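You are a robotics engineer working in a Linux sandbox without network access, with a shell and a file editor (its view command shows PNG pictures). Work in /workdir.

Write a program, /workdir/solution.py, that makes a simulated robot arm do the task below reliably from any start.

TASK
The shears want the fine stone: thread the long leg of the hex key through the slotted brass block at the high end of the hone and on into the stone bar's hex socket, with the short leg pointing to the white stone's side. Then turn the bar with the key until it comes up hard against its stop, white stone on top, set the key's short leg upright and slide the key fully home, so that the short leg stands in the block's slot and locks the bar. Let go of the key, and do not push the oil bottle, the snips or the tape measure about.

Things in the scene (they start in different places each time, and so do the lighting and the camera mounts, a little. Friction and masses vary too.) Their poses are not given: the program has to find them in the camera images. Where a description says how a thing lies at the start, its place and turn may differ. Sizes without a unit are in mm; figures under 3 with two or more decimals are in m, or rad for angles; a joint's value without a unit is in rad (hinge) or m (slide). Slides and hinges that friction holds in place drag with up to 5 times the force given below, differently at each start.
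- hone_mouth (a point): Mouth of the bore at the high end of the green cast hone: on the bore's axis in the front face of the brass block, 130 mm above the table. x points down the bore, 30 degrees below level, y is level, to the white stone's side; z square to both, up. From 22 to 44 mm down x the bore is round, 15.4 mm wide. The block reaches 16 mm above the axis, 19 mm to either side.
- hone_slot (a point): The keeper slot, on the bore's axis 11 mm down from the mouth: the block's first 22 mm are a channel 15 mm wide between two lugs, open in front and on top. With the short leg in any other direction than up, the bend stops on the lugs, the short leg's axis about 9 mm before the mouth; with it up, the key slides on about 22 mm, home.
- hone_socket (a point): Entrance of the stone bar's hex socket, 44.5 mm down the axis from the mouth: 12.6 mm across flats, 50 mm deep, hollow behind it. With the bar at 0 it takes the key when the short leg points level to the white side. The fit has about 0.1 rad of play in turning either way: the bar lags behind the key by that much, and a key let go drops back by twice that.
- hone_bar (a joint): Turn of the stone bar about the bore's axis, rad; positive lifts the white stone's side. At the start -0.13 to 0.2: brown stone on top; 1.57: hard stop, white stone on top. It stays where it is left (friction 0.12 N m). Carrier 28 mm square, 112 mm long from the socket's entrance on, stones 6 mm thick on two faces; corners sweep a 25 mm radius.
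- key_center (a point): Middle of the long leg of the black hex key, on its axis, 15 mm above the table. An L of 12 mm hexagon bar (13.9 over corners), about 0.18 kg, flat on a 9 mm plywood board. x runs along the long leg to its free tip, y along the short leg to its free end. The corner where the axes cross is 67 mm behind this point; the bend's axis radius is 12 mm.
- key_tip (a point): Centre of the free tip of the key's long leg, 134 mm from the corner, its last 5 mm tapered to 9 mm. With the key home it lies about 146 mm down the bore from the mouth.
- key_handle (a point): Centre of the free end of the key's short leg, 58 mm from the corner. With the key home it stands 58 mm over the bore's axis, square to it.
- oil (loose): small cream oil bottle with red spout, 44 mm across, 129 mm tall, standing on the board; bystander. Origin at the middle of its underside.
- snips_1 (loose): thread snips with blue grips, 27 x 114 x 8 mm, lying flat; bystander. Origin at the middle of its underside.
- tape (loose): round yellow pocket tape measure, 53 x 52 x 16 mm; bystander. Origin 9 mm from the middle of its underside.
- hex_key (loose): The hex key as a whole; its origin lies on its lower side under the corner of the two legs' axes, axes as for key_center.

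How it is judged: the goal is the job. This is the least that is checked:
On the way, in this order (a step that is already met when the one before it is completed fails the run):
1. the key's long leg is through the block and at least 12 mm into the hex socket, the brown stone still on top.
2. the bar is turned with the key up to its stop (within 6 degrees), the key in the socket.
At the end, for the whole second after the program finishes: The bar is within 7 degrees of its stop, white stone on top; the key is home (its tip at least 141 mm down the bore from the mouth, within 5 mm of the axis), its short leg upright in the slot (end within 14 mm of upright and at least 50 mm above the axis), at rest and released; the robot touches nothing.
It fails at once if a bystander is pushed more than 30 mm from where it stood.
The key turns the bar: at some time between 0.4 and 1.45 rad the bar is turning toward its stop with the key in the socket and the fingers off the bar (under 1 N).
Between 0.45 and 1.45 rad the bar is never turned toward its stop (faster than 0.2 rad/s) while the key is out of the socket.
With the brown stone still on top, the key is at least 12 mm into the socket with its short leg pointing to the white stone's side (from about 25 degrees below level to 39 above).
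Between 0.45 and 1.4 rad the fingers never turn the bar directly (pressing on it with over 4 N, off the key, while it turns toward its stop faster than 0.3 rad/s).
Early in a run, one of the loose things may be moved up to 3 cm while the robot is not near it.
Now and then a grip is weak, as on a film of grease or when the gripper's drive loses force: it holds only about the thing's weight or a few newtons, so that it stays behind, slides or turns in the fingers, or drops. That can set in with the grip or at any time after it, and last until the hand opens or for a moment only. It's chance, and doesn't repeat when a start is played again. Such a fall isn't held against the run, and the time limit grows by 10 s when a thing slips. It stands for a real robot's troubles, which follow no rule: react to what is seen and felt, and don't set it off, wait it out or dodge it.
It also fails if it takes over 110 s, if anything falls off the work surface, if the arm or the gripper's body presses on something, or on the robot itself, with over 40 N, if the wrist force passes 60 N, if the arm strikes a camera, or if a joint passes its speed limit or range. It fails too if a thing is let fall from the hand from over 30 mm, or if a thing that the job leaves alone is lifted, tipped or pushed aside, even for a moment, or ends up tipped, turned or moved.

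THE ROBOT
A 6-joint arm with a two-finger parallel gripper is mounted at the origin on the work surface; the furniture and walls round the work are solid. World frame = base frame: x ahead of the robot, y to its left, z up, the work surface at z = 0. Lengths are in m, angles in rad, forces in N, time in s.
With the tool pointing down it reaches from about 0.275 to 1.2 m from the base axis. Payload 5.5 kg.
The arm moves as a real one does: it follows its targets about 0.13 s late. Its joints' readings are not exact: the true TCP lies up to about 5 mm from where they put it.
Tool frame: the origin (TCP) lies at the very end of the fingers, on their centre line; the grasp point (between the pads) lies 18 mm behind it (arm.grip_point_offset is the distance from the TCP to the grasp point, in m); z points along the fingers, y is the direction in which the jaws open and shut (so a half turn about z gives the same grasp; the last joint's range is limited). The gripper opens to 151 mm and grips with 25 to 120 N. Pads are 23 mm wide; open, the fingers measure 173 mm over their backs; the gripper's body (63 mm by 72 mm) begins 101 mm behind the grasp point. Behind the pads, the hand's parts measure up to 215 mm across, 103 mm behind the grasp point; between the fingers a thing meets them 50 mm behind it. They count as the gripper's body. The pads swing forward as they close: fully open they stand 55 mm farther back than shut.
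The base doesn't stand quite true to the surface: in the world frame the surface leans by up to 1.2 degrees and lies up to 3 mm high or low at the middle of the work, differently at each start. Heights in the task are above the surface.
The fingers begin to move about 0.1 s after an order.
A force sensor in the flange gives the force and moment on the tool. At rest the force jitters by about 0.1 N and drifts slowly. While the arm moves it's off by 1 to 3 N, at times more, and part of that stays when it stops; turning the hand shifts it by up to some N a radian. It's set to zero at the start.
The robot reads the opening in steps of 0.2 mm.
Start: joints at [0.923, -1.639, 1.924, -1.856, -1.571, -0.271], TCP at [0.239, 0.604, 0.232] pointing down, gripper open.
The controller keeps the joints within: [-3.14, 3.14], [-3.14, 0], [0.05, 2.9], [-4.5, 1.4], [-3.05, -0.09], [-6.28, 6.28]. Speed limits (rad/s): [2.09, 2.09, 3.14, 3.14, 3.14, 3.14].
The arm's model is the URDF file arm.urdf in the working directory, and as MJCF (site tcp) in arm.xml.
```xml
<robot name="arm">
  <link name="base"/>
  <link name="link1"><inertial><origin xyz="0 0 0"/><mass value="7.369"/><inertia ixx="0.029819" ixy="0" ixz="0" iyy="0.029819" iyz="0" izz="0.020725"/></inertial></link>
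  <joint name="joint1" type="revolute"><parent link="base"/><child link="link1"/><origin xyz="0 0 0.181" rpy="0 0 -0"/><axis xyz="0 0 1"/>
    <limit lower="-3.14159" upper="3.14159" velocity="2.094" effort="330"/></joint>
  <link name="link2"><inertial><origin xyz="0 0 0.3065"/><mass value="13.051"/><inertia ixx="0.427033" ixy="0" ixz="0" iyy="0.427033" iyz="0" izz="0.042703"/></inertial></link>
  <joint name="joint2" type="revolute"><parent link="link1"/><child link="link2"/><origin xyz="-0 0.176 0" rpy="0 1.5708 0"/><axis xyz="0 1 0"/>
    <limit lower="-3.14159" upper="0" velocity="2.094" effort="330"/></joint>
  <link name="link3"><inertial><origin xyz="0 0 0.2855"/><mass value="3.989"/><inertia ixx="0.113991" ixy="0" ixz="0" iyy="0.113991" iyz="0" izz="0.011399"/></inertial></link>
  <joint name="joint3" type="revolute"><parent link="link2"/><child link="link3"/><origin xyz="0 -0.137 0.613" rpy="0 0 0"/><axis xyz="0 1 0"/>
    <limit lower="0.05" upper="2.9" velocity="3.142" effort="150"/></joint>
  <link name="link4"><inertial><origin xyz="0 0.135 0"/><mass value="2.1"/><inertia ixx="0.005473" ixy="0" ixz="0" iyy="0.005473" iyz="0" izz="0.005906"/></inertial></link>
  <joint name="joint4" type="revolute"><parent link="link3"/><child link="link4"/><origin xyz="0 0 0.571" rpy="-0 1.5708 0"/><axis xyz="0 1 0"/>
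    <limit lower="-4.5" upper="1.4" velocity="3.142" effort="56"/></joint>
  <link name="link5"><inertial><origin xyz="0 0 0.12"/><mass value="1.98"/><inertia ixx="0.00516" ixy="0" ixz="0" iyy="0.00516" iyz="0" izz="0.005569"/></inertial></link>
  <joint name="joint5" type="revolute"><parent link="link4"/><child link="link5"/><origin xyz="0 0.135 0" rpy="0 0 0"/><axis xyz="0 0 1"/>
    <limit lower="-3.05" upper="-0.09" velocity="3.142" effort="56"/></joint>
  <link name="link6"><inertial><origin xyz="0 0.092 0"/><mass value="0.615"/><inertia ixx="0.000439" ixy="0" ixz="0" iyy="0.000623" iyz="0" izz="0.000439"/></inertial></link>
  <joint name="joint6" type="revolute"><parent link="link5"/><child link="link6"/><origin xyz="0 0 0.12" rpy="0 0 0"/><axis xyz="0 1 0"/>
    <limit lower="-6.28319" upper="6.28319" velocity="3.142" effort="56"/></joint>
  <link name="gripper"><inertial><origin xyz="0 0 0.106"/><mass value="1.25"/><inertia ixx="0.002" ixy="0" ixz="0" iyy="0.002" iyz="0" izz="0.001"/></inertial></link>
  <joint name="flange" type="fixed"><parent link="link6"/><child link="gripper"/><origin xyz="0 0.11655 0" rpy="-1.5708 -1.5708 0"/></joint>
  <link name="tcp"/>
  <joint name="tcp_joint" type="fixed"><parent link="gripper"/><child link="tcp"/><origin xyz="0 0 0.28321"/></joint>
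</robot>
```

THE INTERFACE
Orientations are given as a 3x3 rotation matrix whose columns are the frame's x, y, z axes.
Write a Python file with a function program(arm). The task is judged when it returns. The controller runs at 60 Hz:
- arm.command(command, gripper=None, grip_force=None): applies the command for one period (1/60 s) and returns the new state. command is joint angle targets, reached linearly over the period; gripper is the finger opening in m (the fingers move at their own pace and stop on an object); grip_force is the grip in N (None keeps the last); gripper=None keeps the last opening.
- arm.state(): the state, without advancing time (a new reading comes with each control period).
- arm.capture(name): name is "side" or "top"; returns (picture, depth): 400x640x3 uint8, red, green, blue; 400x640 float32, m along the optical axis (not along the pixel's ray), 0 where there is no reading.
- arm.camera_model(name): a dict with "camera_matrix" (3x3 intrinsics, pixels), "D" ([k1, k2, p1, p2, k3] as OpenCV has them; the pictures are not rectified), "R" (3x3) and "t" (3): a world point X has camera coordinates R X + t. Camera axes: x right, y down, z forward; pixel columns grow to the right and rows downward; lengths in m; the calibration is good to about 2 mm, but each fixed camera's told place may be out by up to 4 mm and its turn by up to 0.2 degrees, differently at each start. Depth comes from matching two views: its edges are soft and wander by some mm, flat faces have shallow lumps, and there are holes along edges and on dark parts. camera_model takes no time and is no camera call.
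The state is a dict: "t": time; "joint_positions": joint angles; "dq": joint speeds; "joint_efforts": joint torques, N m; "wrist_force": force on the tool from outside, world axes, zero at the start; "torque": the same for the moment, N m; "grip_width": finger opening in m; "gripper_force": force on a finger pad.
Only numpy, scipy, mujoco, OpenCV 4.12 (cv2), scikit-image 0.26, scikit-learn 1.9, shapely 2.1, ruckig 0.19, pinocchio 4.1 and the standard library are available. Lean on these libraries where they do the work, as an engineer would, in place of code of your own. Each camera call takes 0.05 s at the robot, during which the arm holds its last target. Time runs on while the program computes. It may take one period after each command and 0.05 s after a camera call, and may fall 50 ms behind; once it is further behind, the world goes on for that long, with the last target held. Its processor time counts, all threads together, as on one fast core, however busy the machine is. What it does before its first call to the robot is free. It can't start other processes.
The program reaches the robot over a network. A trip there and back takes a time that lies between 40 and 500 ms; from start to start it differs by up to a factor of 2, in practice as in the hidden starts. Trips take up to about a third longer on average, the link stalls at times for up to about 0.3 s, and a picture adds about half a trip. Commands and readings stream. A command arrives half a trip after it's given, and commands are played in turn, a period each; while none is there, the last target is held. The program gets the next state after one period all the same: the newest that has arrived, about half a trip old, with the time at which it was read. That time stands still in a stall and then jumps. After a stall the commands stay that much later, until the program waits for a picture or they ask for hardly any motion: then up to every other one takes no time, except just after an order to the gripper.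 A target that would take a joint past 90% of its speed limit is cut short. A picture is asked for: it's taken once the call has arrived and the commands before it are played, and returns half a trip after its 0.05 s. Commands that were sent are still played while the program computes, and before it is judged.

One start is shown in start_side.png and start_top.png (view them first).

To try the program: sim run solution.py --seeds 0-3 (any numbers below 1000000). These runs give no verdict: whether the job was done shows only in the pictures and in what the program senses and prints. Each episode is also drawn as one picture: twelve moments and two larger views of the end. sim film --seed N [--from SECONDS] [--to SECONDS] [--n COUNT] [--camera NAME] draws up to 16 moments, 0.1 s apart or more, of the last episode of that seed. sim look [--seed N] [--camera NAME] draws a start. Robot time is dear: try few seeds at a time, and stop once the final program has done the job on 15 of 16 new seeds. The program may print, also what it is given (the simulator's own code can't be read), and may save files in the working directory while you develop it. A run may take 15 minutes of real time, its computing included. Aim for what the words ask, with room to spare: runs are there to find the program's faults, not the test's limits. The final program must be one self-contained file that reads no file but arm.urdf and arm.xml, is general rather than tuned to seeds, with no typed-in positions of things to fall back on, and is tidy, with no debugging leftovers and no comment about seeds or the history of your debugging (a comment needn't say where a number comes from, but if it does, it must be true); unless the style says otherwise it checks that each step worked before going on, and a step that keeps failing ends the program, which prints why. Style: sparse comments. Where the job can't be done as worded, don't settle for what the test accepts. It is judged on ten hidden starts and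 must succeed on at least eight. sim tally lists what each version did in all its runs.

View /workdir/start_side.png

View /workdir/start_top.png

```bash
cd /workdir; ls -la; cat arm.xml; sim --help; nproc
```

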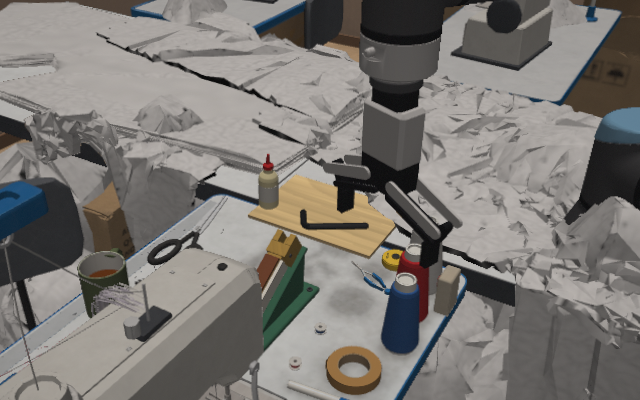

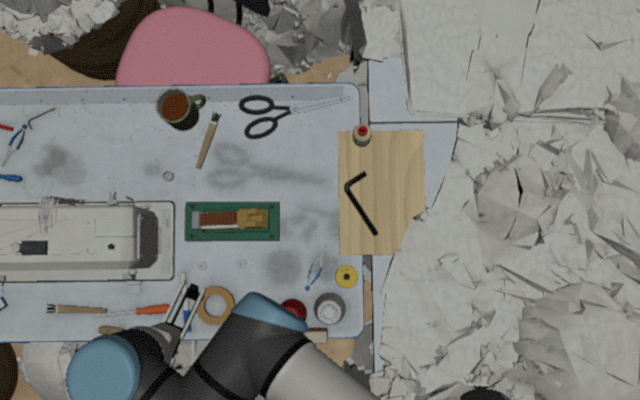

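```text
total 784
drwxr-xr-x  3 agent agent   4096 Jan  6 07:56 .
drwxr-xr-x 23 root  root    4096 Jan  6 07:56 ..
-rw-r--r--  1 agent agent   2863 Jan  1  1970 arm.urdf
-rw-r--r--  1 agent agent   1917 Jan  1  1970 arm.xml
drwxr-xr-x  2 agent agent   4096 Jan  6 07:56 pics
-rw-r--r--  1 agent agent 356739 Jan  1  1970 start_side.png
-rw-r--r--  1 agent agent 419650 Jan  1  1970 start_top.png
<mujoco model="arm">
  <compiler angle="radian" eulerseq="XYZ"/>
  <worldbody>
    <body name="link1" pos="0 0 0.181" euler="0 0 -0">
      <joint name="joint1" axis="0 0 1" range="-3.14159 3.14159" armature="7.42"/>
      <inertial pos="0 0 0" mass="7.369" fullinertia="0.029819 0.029819 0.020725 0 0 0"/>
      <body name="link2" pos="-0 0.176 0" euler="0 1.5708 0">
        <joint name="joint2" axis="0 1 0" range="-3.14159 0" armature="7.43"/>
        <inertial pos="0 0 0.3065" mass="13.051" fullinertia="0.427033 0.427033 0.042703 0 0 0"/>
        <body name="link3" pos="0 -0.137 0.613" euler="0 0 0">
          <joint name="joint3" axis="0 1 0" range="0.05 2.9" armature="2.79"/>
          <inertial pos="0 0 0.2855" mass="3.989" fullinertia="0.113991 0.113991 0.011399 0 0 0"/>
          <body name="link4" pos="0 0 0.571" euler="-0 1.5708 0">
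            <joint name="joint4" axis="0 1 0" range="-4.5 1.4" armature="0.85"/>
            <inertial pos="0 0.135 0" mass="2.1" fullinertia="0.005473 0.005473 0.005906 0 0 0"/>
            <body name="link5" pos="0 0.135 0" euler="0 0 0">
              <joint name="joint5" axis="0 0 1" range="-3.05 -0.09" armature="0.842"/>
              <inertial pos="0 0 0.12" mass="1.98" fullinertia="0.00516 0.00516 0.005569 0 0 0"/>
              <body name="link6" pos="0 0 0.12" euler="0 0 0">
                <joint name="joint6" axis="0 1 0" range="-6.28319 6.28319" armature="0.833"/>
                <inertial pos="0 0.092 0" mass="0.615" fullinertia="0.000439 0.000623 0.000439 0 0 0"/>
                <body name="gripper" pos="0 0.11655 0" euler="-1.5708 -1.5708 0">
                  <inertial pos="0 0 0.106" mass="1.25" diaginertia="0.002 0.002 0.001"/>
                  <site name="tcp" pos="0 0 0.28321"/>
                </body>
              </body>
            </body>
          </body>
        </body>
      </body>
    </body>
  </worldbody>
</mujoco>usage: sim [-h] {run,look,film,tally} ...

positional arguments:
  {run,look,film,tally}

options:
  -h, --help            show this help message and exit
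4
```

```bash
cd /workdir; sim run --help; sim look --help; sim film --help; sim tally; ls pics
cat > cap.py <<'E'
import numpy as np, pickle, time
def program(arm):
    out={}
    s=arm.state(); print(s, arm.grip_point_offset, [a for a in dir(arm) if a[0]!='_'])
    for n in ('top','side'):
        out[n]=[arm.capture(n) for _ in range(3)]
        out[n+'_m']=arm.camera_model(n)
        print(arm.state()['t'], out[n+'_m'])
    out['s']=s
    pickle.dump(out,open('/workdir/cap_%d.pkl'%(time.time()*1000),'wb'))
E
sim run cap.py --seeds 0-3; ls
```

```text
usage: sim run [-h] [--seeds SEEDS] [--film] program

positional arguments:
  program

options:
  -h, --help     show this help message and exit
  --seeds SEEDS
  --film
usage: sim look [-h] [--seed SEED] [--camera CAMERA]

options:
  -h, --help       show this help message and exit
  --seed SEED
  --camera CAMERA
usage: sim film [-h] [--seed SEED] [--from START] [--to STOP] [--n N]
                [--camera CAMERA]

options:
  -h, --help       show this help message and exit
  --seed SEED
  --from START
  --to STOP
  --n N
  --camera CAMERA
no runs yet
seed 0: ran (3.23 s)
  peaks (forces smoothed over 0.04 s; joint_speed as a share of its limit): {'wrist_N': 0.03, 'joint_speed': 0.0}
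  printed:
    {'t': 0.0, 'joint_positions': array([ 0.92297698, -1.63871259,  1.92424376, -1.85629122, -1.57080073,
           -0.27105962]), 'dq': array([ 5.20610691e-04, -4.00233323e-04, -3.06587298e-04, -9.91234195e-04,
           -2.18512592e-04, -5.17203739e-05]), 'joint_efforts': array([ 2.42301564e-02, -4.07403702e+01, -4.70293626e+01, -4.53779566e+00,
           -3.93343424e-02,  1.65362938e-02]), 'wrist_force': array([0., 0., 0.]), 'torque': array([-3.32794513e-05, -4.68252512e-04,  2.83250814e-04]), 'gripper_force': 0.0, 'grip_width': 0.15091100000000002} 0.018 ['PlanningError', 'camera_model', 'capture', 'command', 'grip_point_offset', 'state']
    0.8667 {'camera_matrix': array([[615.97082409,   0.        , 330.67632408],
           [  0.        , 615.97082409, 199.93050413],
           [  0.        ,   0.        ,   1.        ]]), 'D': array([-0.00933091,  0.        ,  0.        ,  0.        ,  0.        ]), 'R': array([[ 0.00408735, -0.9999497 , -0.00915908],
           [-0.99530337, -0.00318215, -0.09675269],
           [ 0.09671868,  0.00951152, -0.99526631]]), 't': array([0.34671725, 0.51872181, 1.36527126])}
    1.8167 {'camera_matrix': array([[687.44030871,   0.        , 309.37259921],
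           [  0.        , 687.44030871, 206.25345062],
           [  0.        ,   0.        ,   1.        ]]), 'D': array([0.10216334, 0.        , 0.        , 0.        , 0.        ]), 'R': array([[-0.88005161, -0.47452135, -0.01840237],
           [-0.24213007,  0.48171837, -0.84221164],
           [ 0.40851216, -0.73673394, -0.53883292]]), 't': array([0.58539831, 0.05361793, 1.42250645])}
seed 1: ran (2.73 s)
  peaks (forces smoothed over 0.04 s; joint_speed as a share of its limit): {'wrist_N': 0.03, 'joint_speed': 0.0}
  printed:
    {'t': 0.0, 'joint_positions': array([ 0.9230049 , -1.63868708,  1.92420516, -1.85631897, -1.57079276,
           -0.27098601]), 'dq': array([-0.00012539,  0.00012022, -0.00110243,  0.00055841,  0.00071266,
            0.00062127]), 'joint_efforts': array([-8.54660476e-01, -3.91668125e+01, -4.73126745e+01, -4.59237385e+00,
           -1.02153792e-02,  3.85301376e-02]), 'wrist_force': array([0., 0., 0.]), 'torque': array([0.00542731, 0.003618  , 0.00204507]), 'gripper_force': 0.0, 'grip_width': 0.15091100000000002} 0.018 ['PlanningError', 'camera_model', 'capture', 'command', 'grip_point_offset', 'state']
    0.6417 {'camera_matrix': array([[615.97082409,   0.        , 330.67632408],
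           [  0.        , 615.97082409, 199.93050413],
           [  0.        ,   0.        ,   1.        ]]), 'D': array([-0.00933091,  0.        ,  0.        ,  0.        ,  0.        ]), 'R': array([[-0.01922266, -0.99978349,  0.00796626],
           [-0.99825575,  0.01874722, -0.0559821 ],
           [ 0.05582063, -0.00902849, -0.99839999]]), 't': array([0.33773003, 0.47960399, 1.38608954])}
    1.3583 {'camera_matrix': array([[687.44030871,   0.        , 309.37259921],
           [  0.        , 687.44030871, 206.25345062],
           [  0.        ,   0.        ,   1.        ]]), 'D': array([0.10216334, 0.        , 0.        , 0.        , 0.        ]), 'R': array([[-0.88801137, -0.45974468,  0.00840393],
           [-0.26064033,  0.48821003, -0.8328971 ],
           [ 0.37881713, -0.7418125 , -0.55336407]]), 't': array([0.57817816, 0.05123298, 1.44830556])}
seed 2: ran (2.95 s)
  peaks (forces smoothed over 0.04 s; joint_speed as a share of its limit): {'wrist_N': 0.04, 'joint_speed': 0.0}
  printed:
    {'t': 0.0, 'joint_positions': array([ 0.92304234, -1.63868615,  1.92422296, -1.85629403, -1.57082306,
           -0.27096391]), 'dq': array([-0.00038971, -0.00020823,  0.00011113,  0.00096733,  0.00017029,
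           -0.00087467]), 'joint_efforts': array([ 2.37255628e-01, -4.12065136e+01, -4.69574306e+01, -4.52378341e+00,
           -3.06377236e-02, -2.97769966e-02]), 'wrist_force': array([0., 0., 0.]), 'torque': array([-8.33154103e-05,  7.88469987e-04,  5.94580054e-04]), 'gripper_force': 0.0, 'grip_width': 0.15091100000000002} 0.018 ['PlanningError', 'camera_model', 'capture', 'command', 'grip_point_offset', 'state']
    0.75 {'camera_matrix': array([[615.97082409,   0.        , 330.67632408],
           [  0.        , 615.97082409, 199.93050413],
           [  0.        ,   0.        ,   1.        ]]), 'D': array([-0.00933091,  0.        ,  0.        ,  0.        ,  0.        ]), 'R': array([[-0.02899367, -0.9993991 , -0.01899471],
           [-0.99491151,  0.03068742, -0.09596546],
           [ 0.0964907 ,  0.01611566, -0.99520341]]), 't': array([0.35075771, 0.49000664, 1.3848371 ])}
    1.5833 {'camera_matrix': array([[687.44030871,   0.        , 309.37259921],
           [  0.        , 687.44030871, 206.25345062],
           [  0.        ,   0.        ,   1.        ]]), 'D': array([0.10216334, 0.        , 0.        , 0.        , 0.        ]), 'R': array([[-0.87649278, -0.48043086, -0.03076671],
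           [-0.24290404,  0.49651884, -0.83334667],
           [ 0.41564171, -0.72294898, -0.55189378]]), 't': array([0.61871712, 0.04586179, 1.41358663])}
seed 3: ran (2.83 s)
  peaks (forces smoothed over 0.04 s; joint_speed as a share of its limit): {'wrist_N': 0.05, 'joint_speed': 0.0}
  printed:
    {'t': 0.0, 'joint_positions': array([ 0.92301549, -1.63869114,  1.92419524, -1.85629701, -1.57075538,
           -0.27100091]), 'dq': array([-5.93536702e-04,  5.13194514e-04, -1.41602342e-04, -8.10736947e-05,
           -6.27163870e-04, -5.60443185e-04]), 'joint_efforts': array([ 1.03913052e+00, -4.15510427e+01, -4.69073765e+01, -4.46635261e+00,
            4.48481877e-02, -5.87533863e-03]), 'wrist_force': array([0., 0., 0.]), 'torque': array([-0.00427262,  0.00066921,  0.00325713]), 'gripper_force': 0.0, 'grip_width': 0.15091100000000002} 0.018 ['PlanningError', 'camera_model', 'capture', 'command', 'grip_point_offset', 'state']
    0.7083 {'camera_matrix': array([[615.97082409,   0.        , 330.67632408],
           [  0.        , 615.97082409, 199.93050413],
           [  0.        ,   0.        ,   1.        ]]), 'D': array([-0.00933091,  0.        ,  0.        ,  0.        ,  0.        ]), 'R': array([[-0.01241431, -0.9998662 , -0.0106524 ],
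           [-0.99492558,  0.01341532, -0.0997152 ],
           [ 0.09984476,  0.00936045, -0.994959  ]]), 't': array([0.34385136, 0.49205189, 1.3776621 ])}
    1.4583 {'camera_matrix': array([[687.44030871,   0.        , 309.37259921],
           [  0.        , 687.44030871, 206.25345062],
           [  0.        ,   0.        ,   1.        ]]), 'D': array([0.10216334, 0.        , 0.        , 0.        , 0.        ]), 'R': array([[-0.85743324, -0.51457207,  0.0048806 ],
           [-0.28311203,  0.46378817, -0.83949277],
           [ 0.42971597, -0.72119077, -0.54334893]]), 't': array([0.60505355, 0.06139759, 1.4102259 ])}
4 run
arm.urdf
arm.xml
cap.py
cap_1799222269902.pkl
cap_1799222269936.pkl
cap_1799222270353.pkl
cap_1799222270388.pkl
pics
start_side.png
start_top.png
```

```bash
cd /workdir; mkdir -p dev; mv cap_*.pkl dev; ls pics
cat > dev/v.py <<'E'
import pickle,glob,cv2,numpy as np
rows=[]
for i,f in enumerate(sorted(glob.glob('dev/cap_*.pkl'))):
    d=pickle.load(open(f,'rb'))
    for n in ('top','side'):
        m=d[n+'_m']; print(n,-m['R'].T@m['t'], m['t'][0])
    rows.append(np.hstack([d['top'][0][0],d['side'][0][0]])[...,::-1])
cv2.imwrite('dev/a.png',np.vstack(rows))
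E
python3 dev/v.py
```

View /workdir/dev/a.png

```text
top [0.40788712 0.34117996 1.40803057] 0.33773002933252577
side [-0.02186079  1.31517305  0.83925309] 0.578178161896084
top [0.35627135 0.32430879 1.42344519] 0.34385136162368884
side [-0.06982116  1.29991008  0.81483455] 0.6050535486325604
top [0.36405911 0.31319234 1.43188086] 0.35075771063312394
side [-0.03410445  1.29643057  0.83740432] 0.6187171208335176
top [0.38282118 0.33536466 1.41217183] 0.34671725481462623
side [-0.05294794  1.29996403  0.82242367] 0.5853983142153125
```

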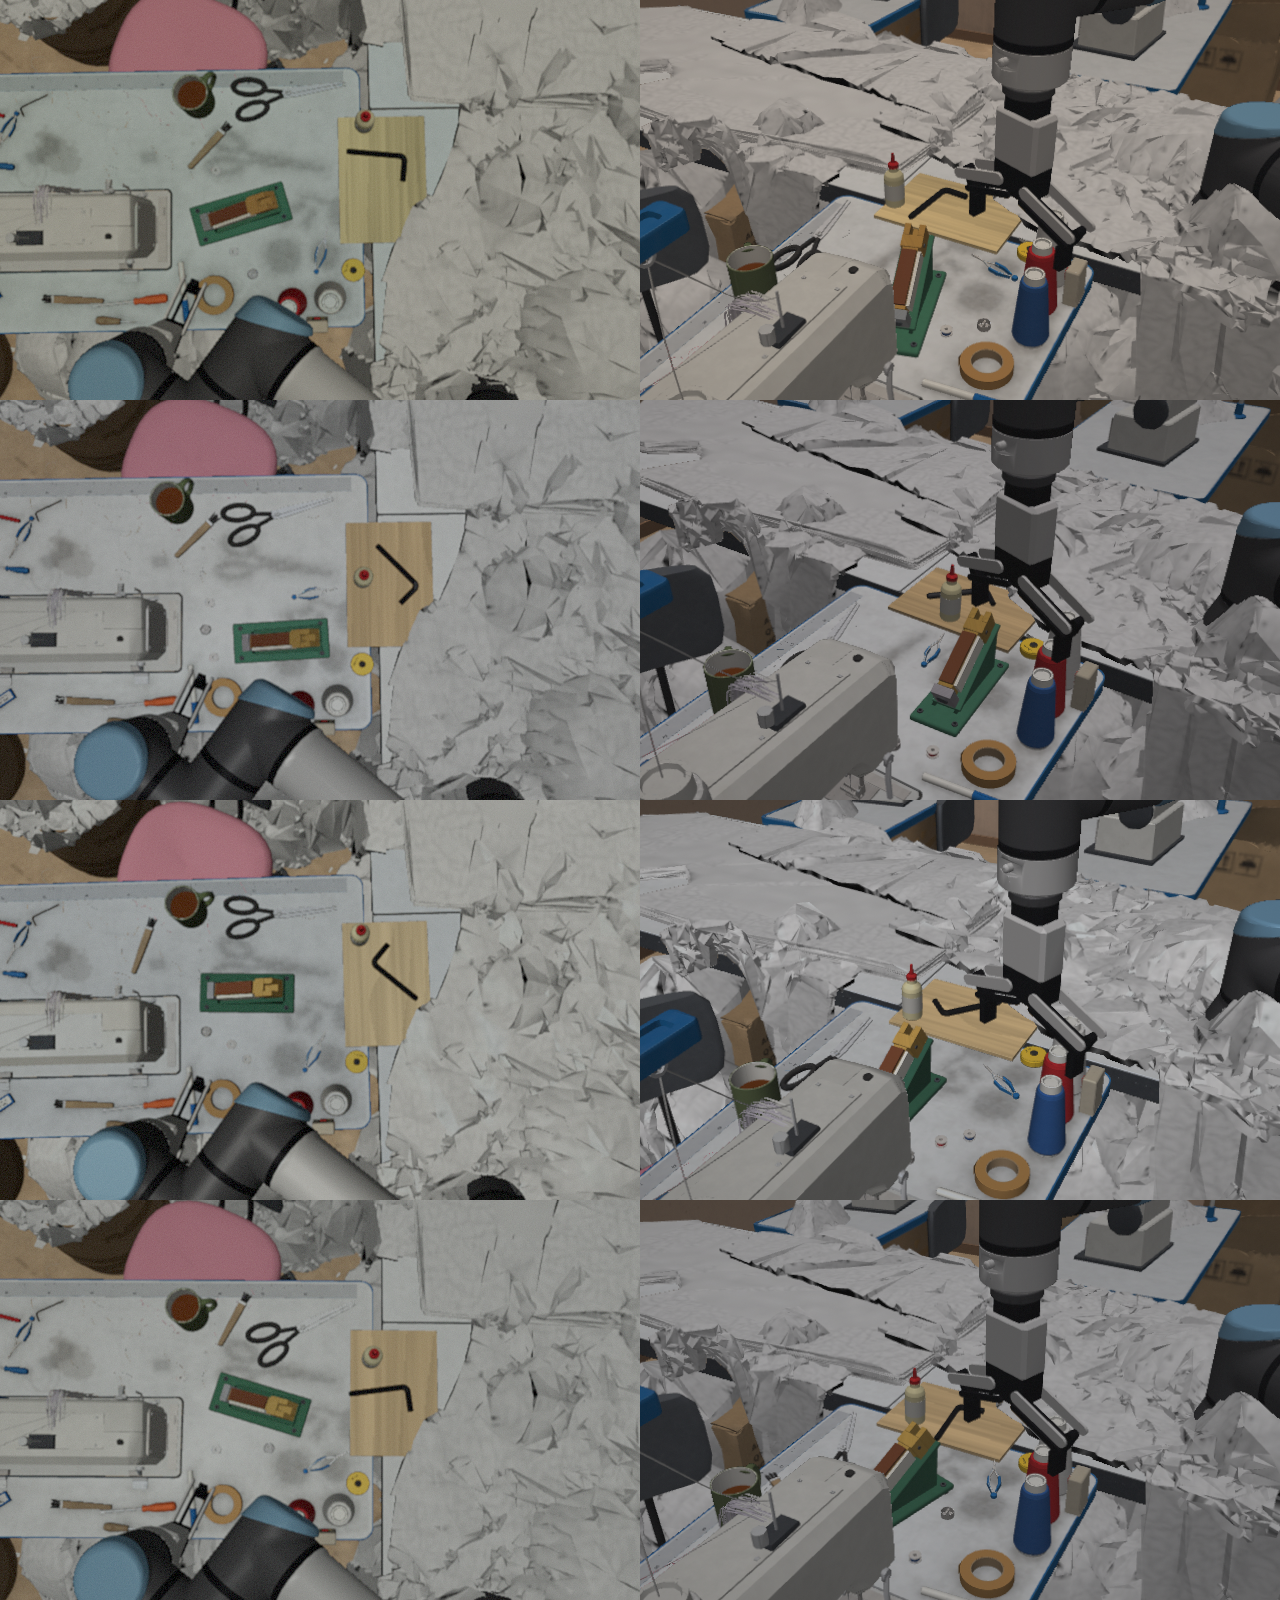

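```bash
cd /workdir; cat > dev/v.py <<'E'
import pickle,glob,cv2,numpy as np
rows=[]
ct=[(240,212),(282,240),(247,192),(260,205)]; cs=[(275,280),(325,270),(270,270),(275,270)]
for i,f in enumerate(sorted(glob.glob('dev/cap_*.pkl'))):
    d=pickle.load(open(f,'rb'))
    r=[]
    for n,c in (('top',ct[i]),('side',cs[i])):
        im,dp=d[n][0]
        sl=np.s_[c[1]-(40 if n=='top' else 60):c[1]+(40 if n=='top' else 60),c[0]-60:c[0]+60]
        k=4.5 if n=='top' else 3
        a=cv2.resize(im[sl][...,::-1],None,fx=k,fy=k,interpolation=cv2.INTER_CUBIC)
        z=dp[sl]; lo,hi=np.percentile(z[z>0],[.5,99])
        b=cv2.applyColorMap(np.uint8(np.clip((z-lo)/(hi-lo),0,1)*255),cv2.COLORMAP_TURBO); b[z==0]=0
        r+=[a,cv2.resize(b,None,fx=k,fy=k,interpolation=cv2.INTER_NEAREST)]
    rows.append(np.hstack(r))
cv2.imwrite('dev/a.png',np.vstack(rows))
E
python3 dev/v.py; sim film --seed 1 --n 1; sim look --seed 1 --camera foo; ls pics
```

View /workdir/dev/a.png

```text
picture: /workdir/pics/part_0_1.png
part_0_1.png
refused: cameras: side, top
```

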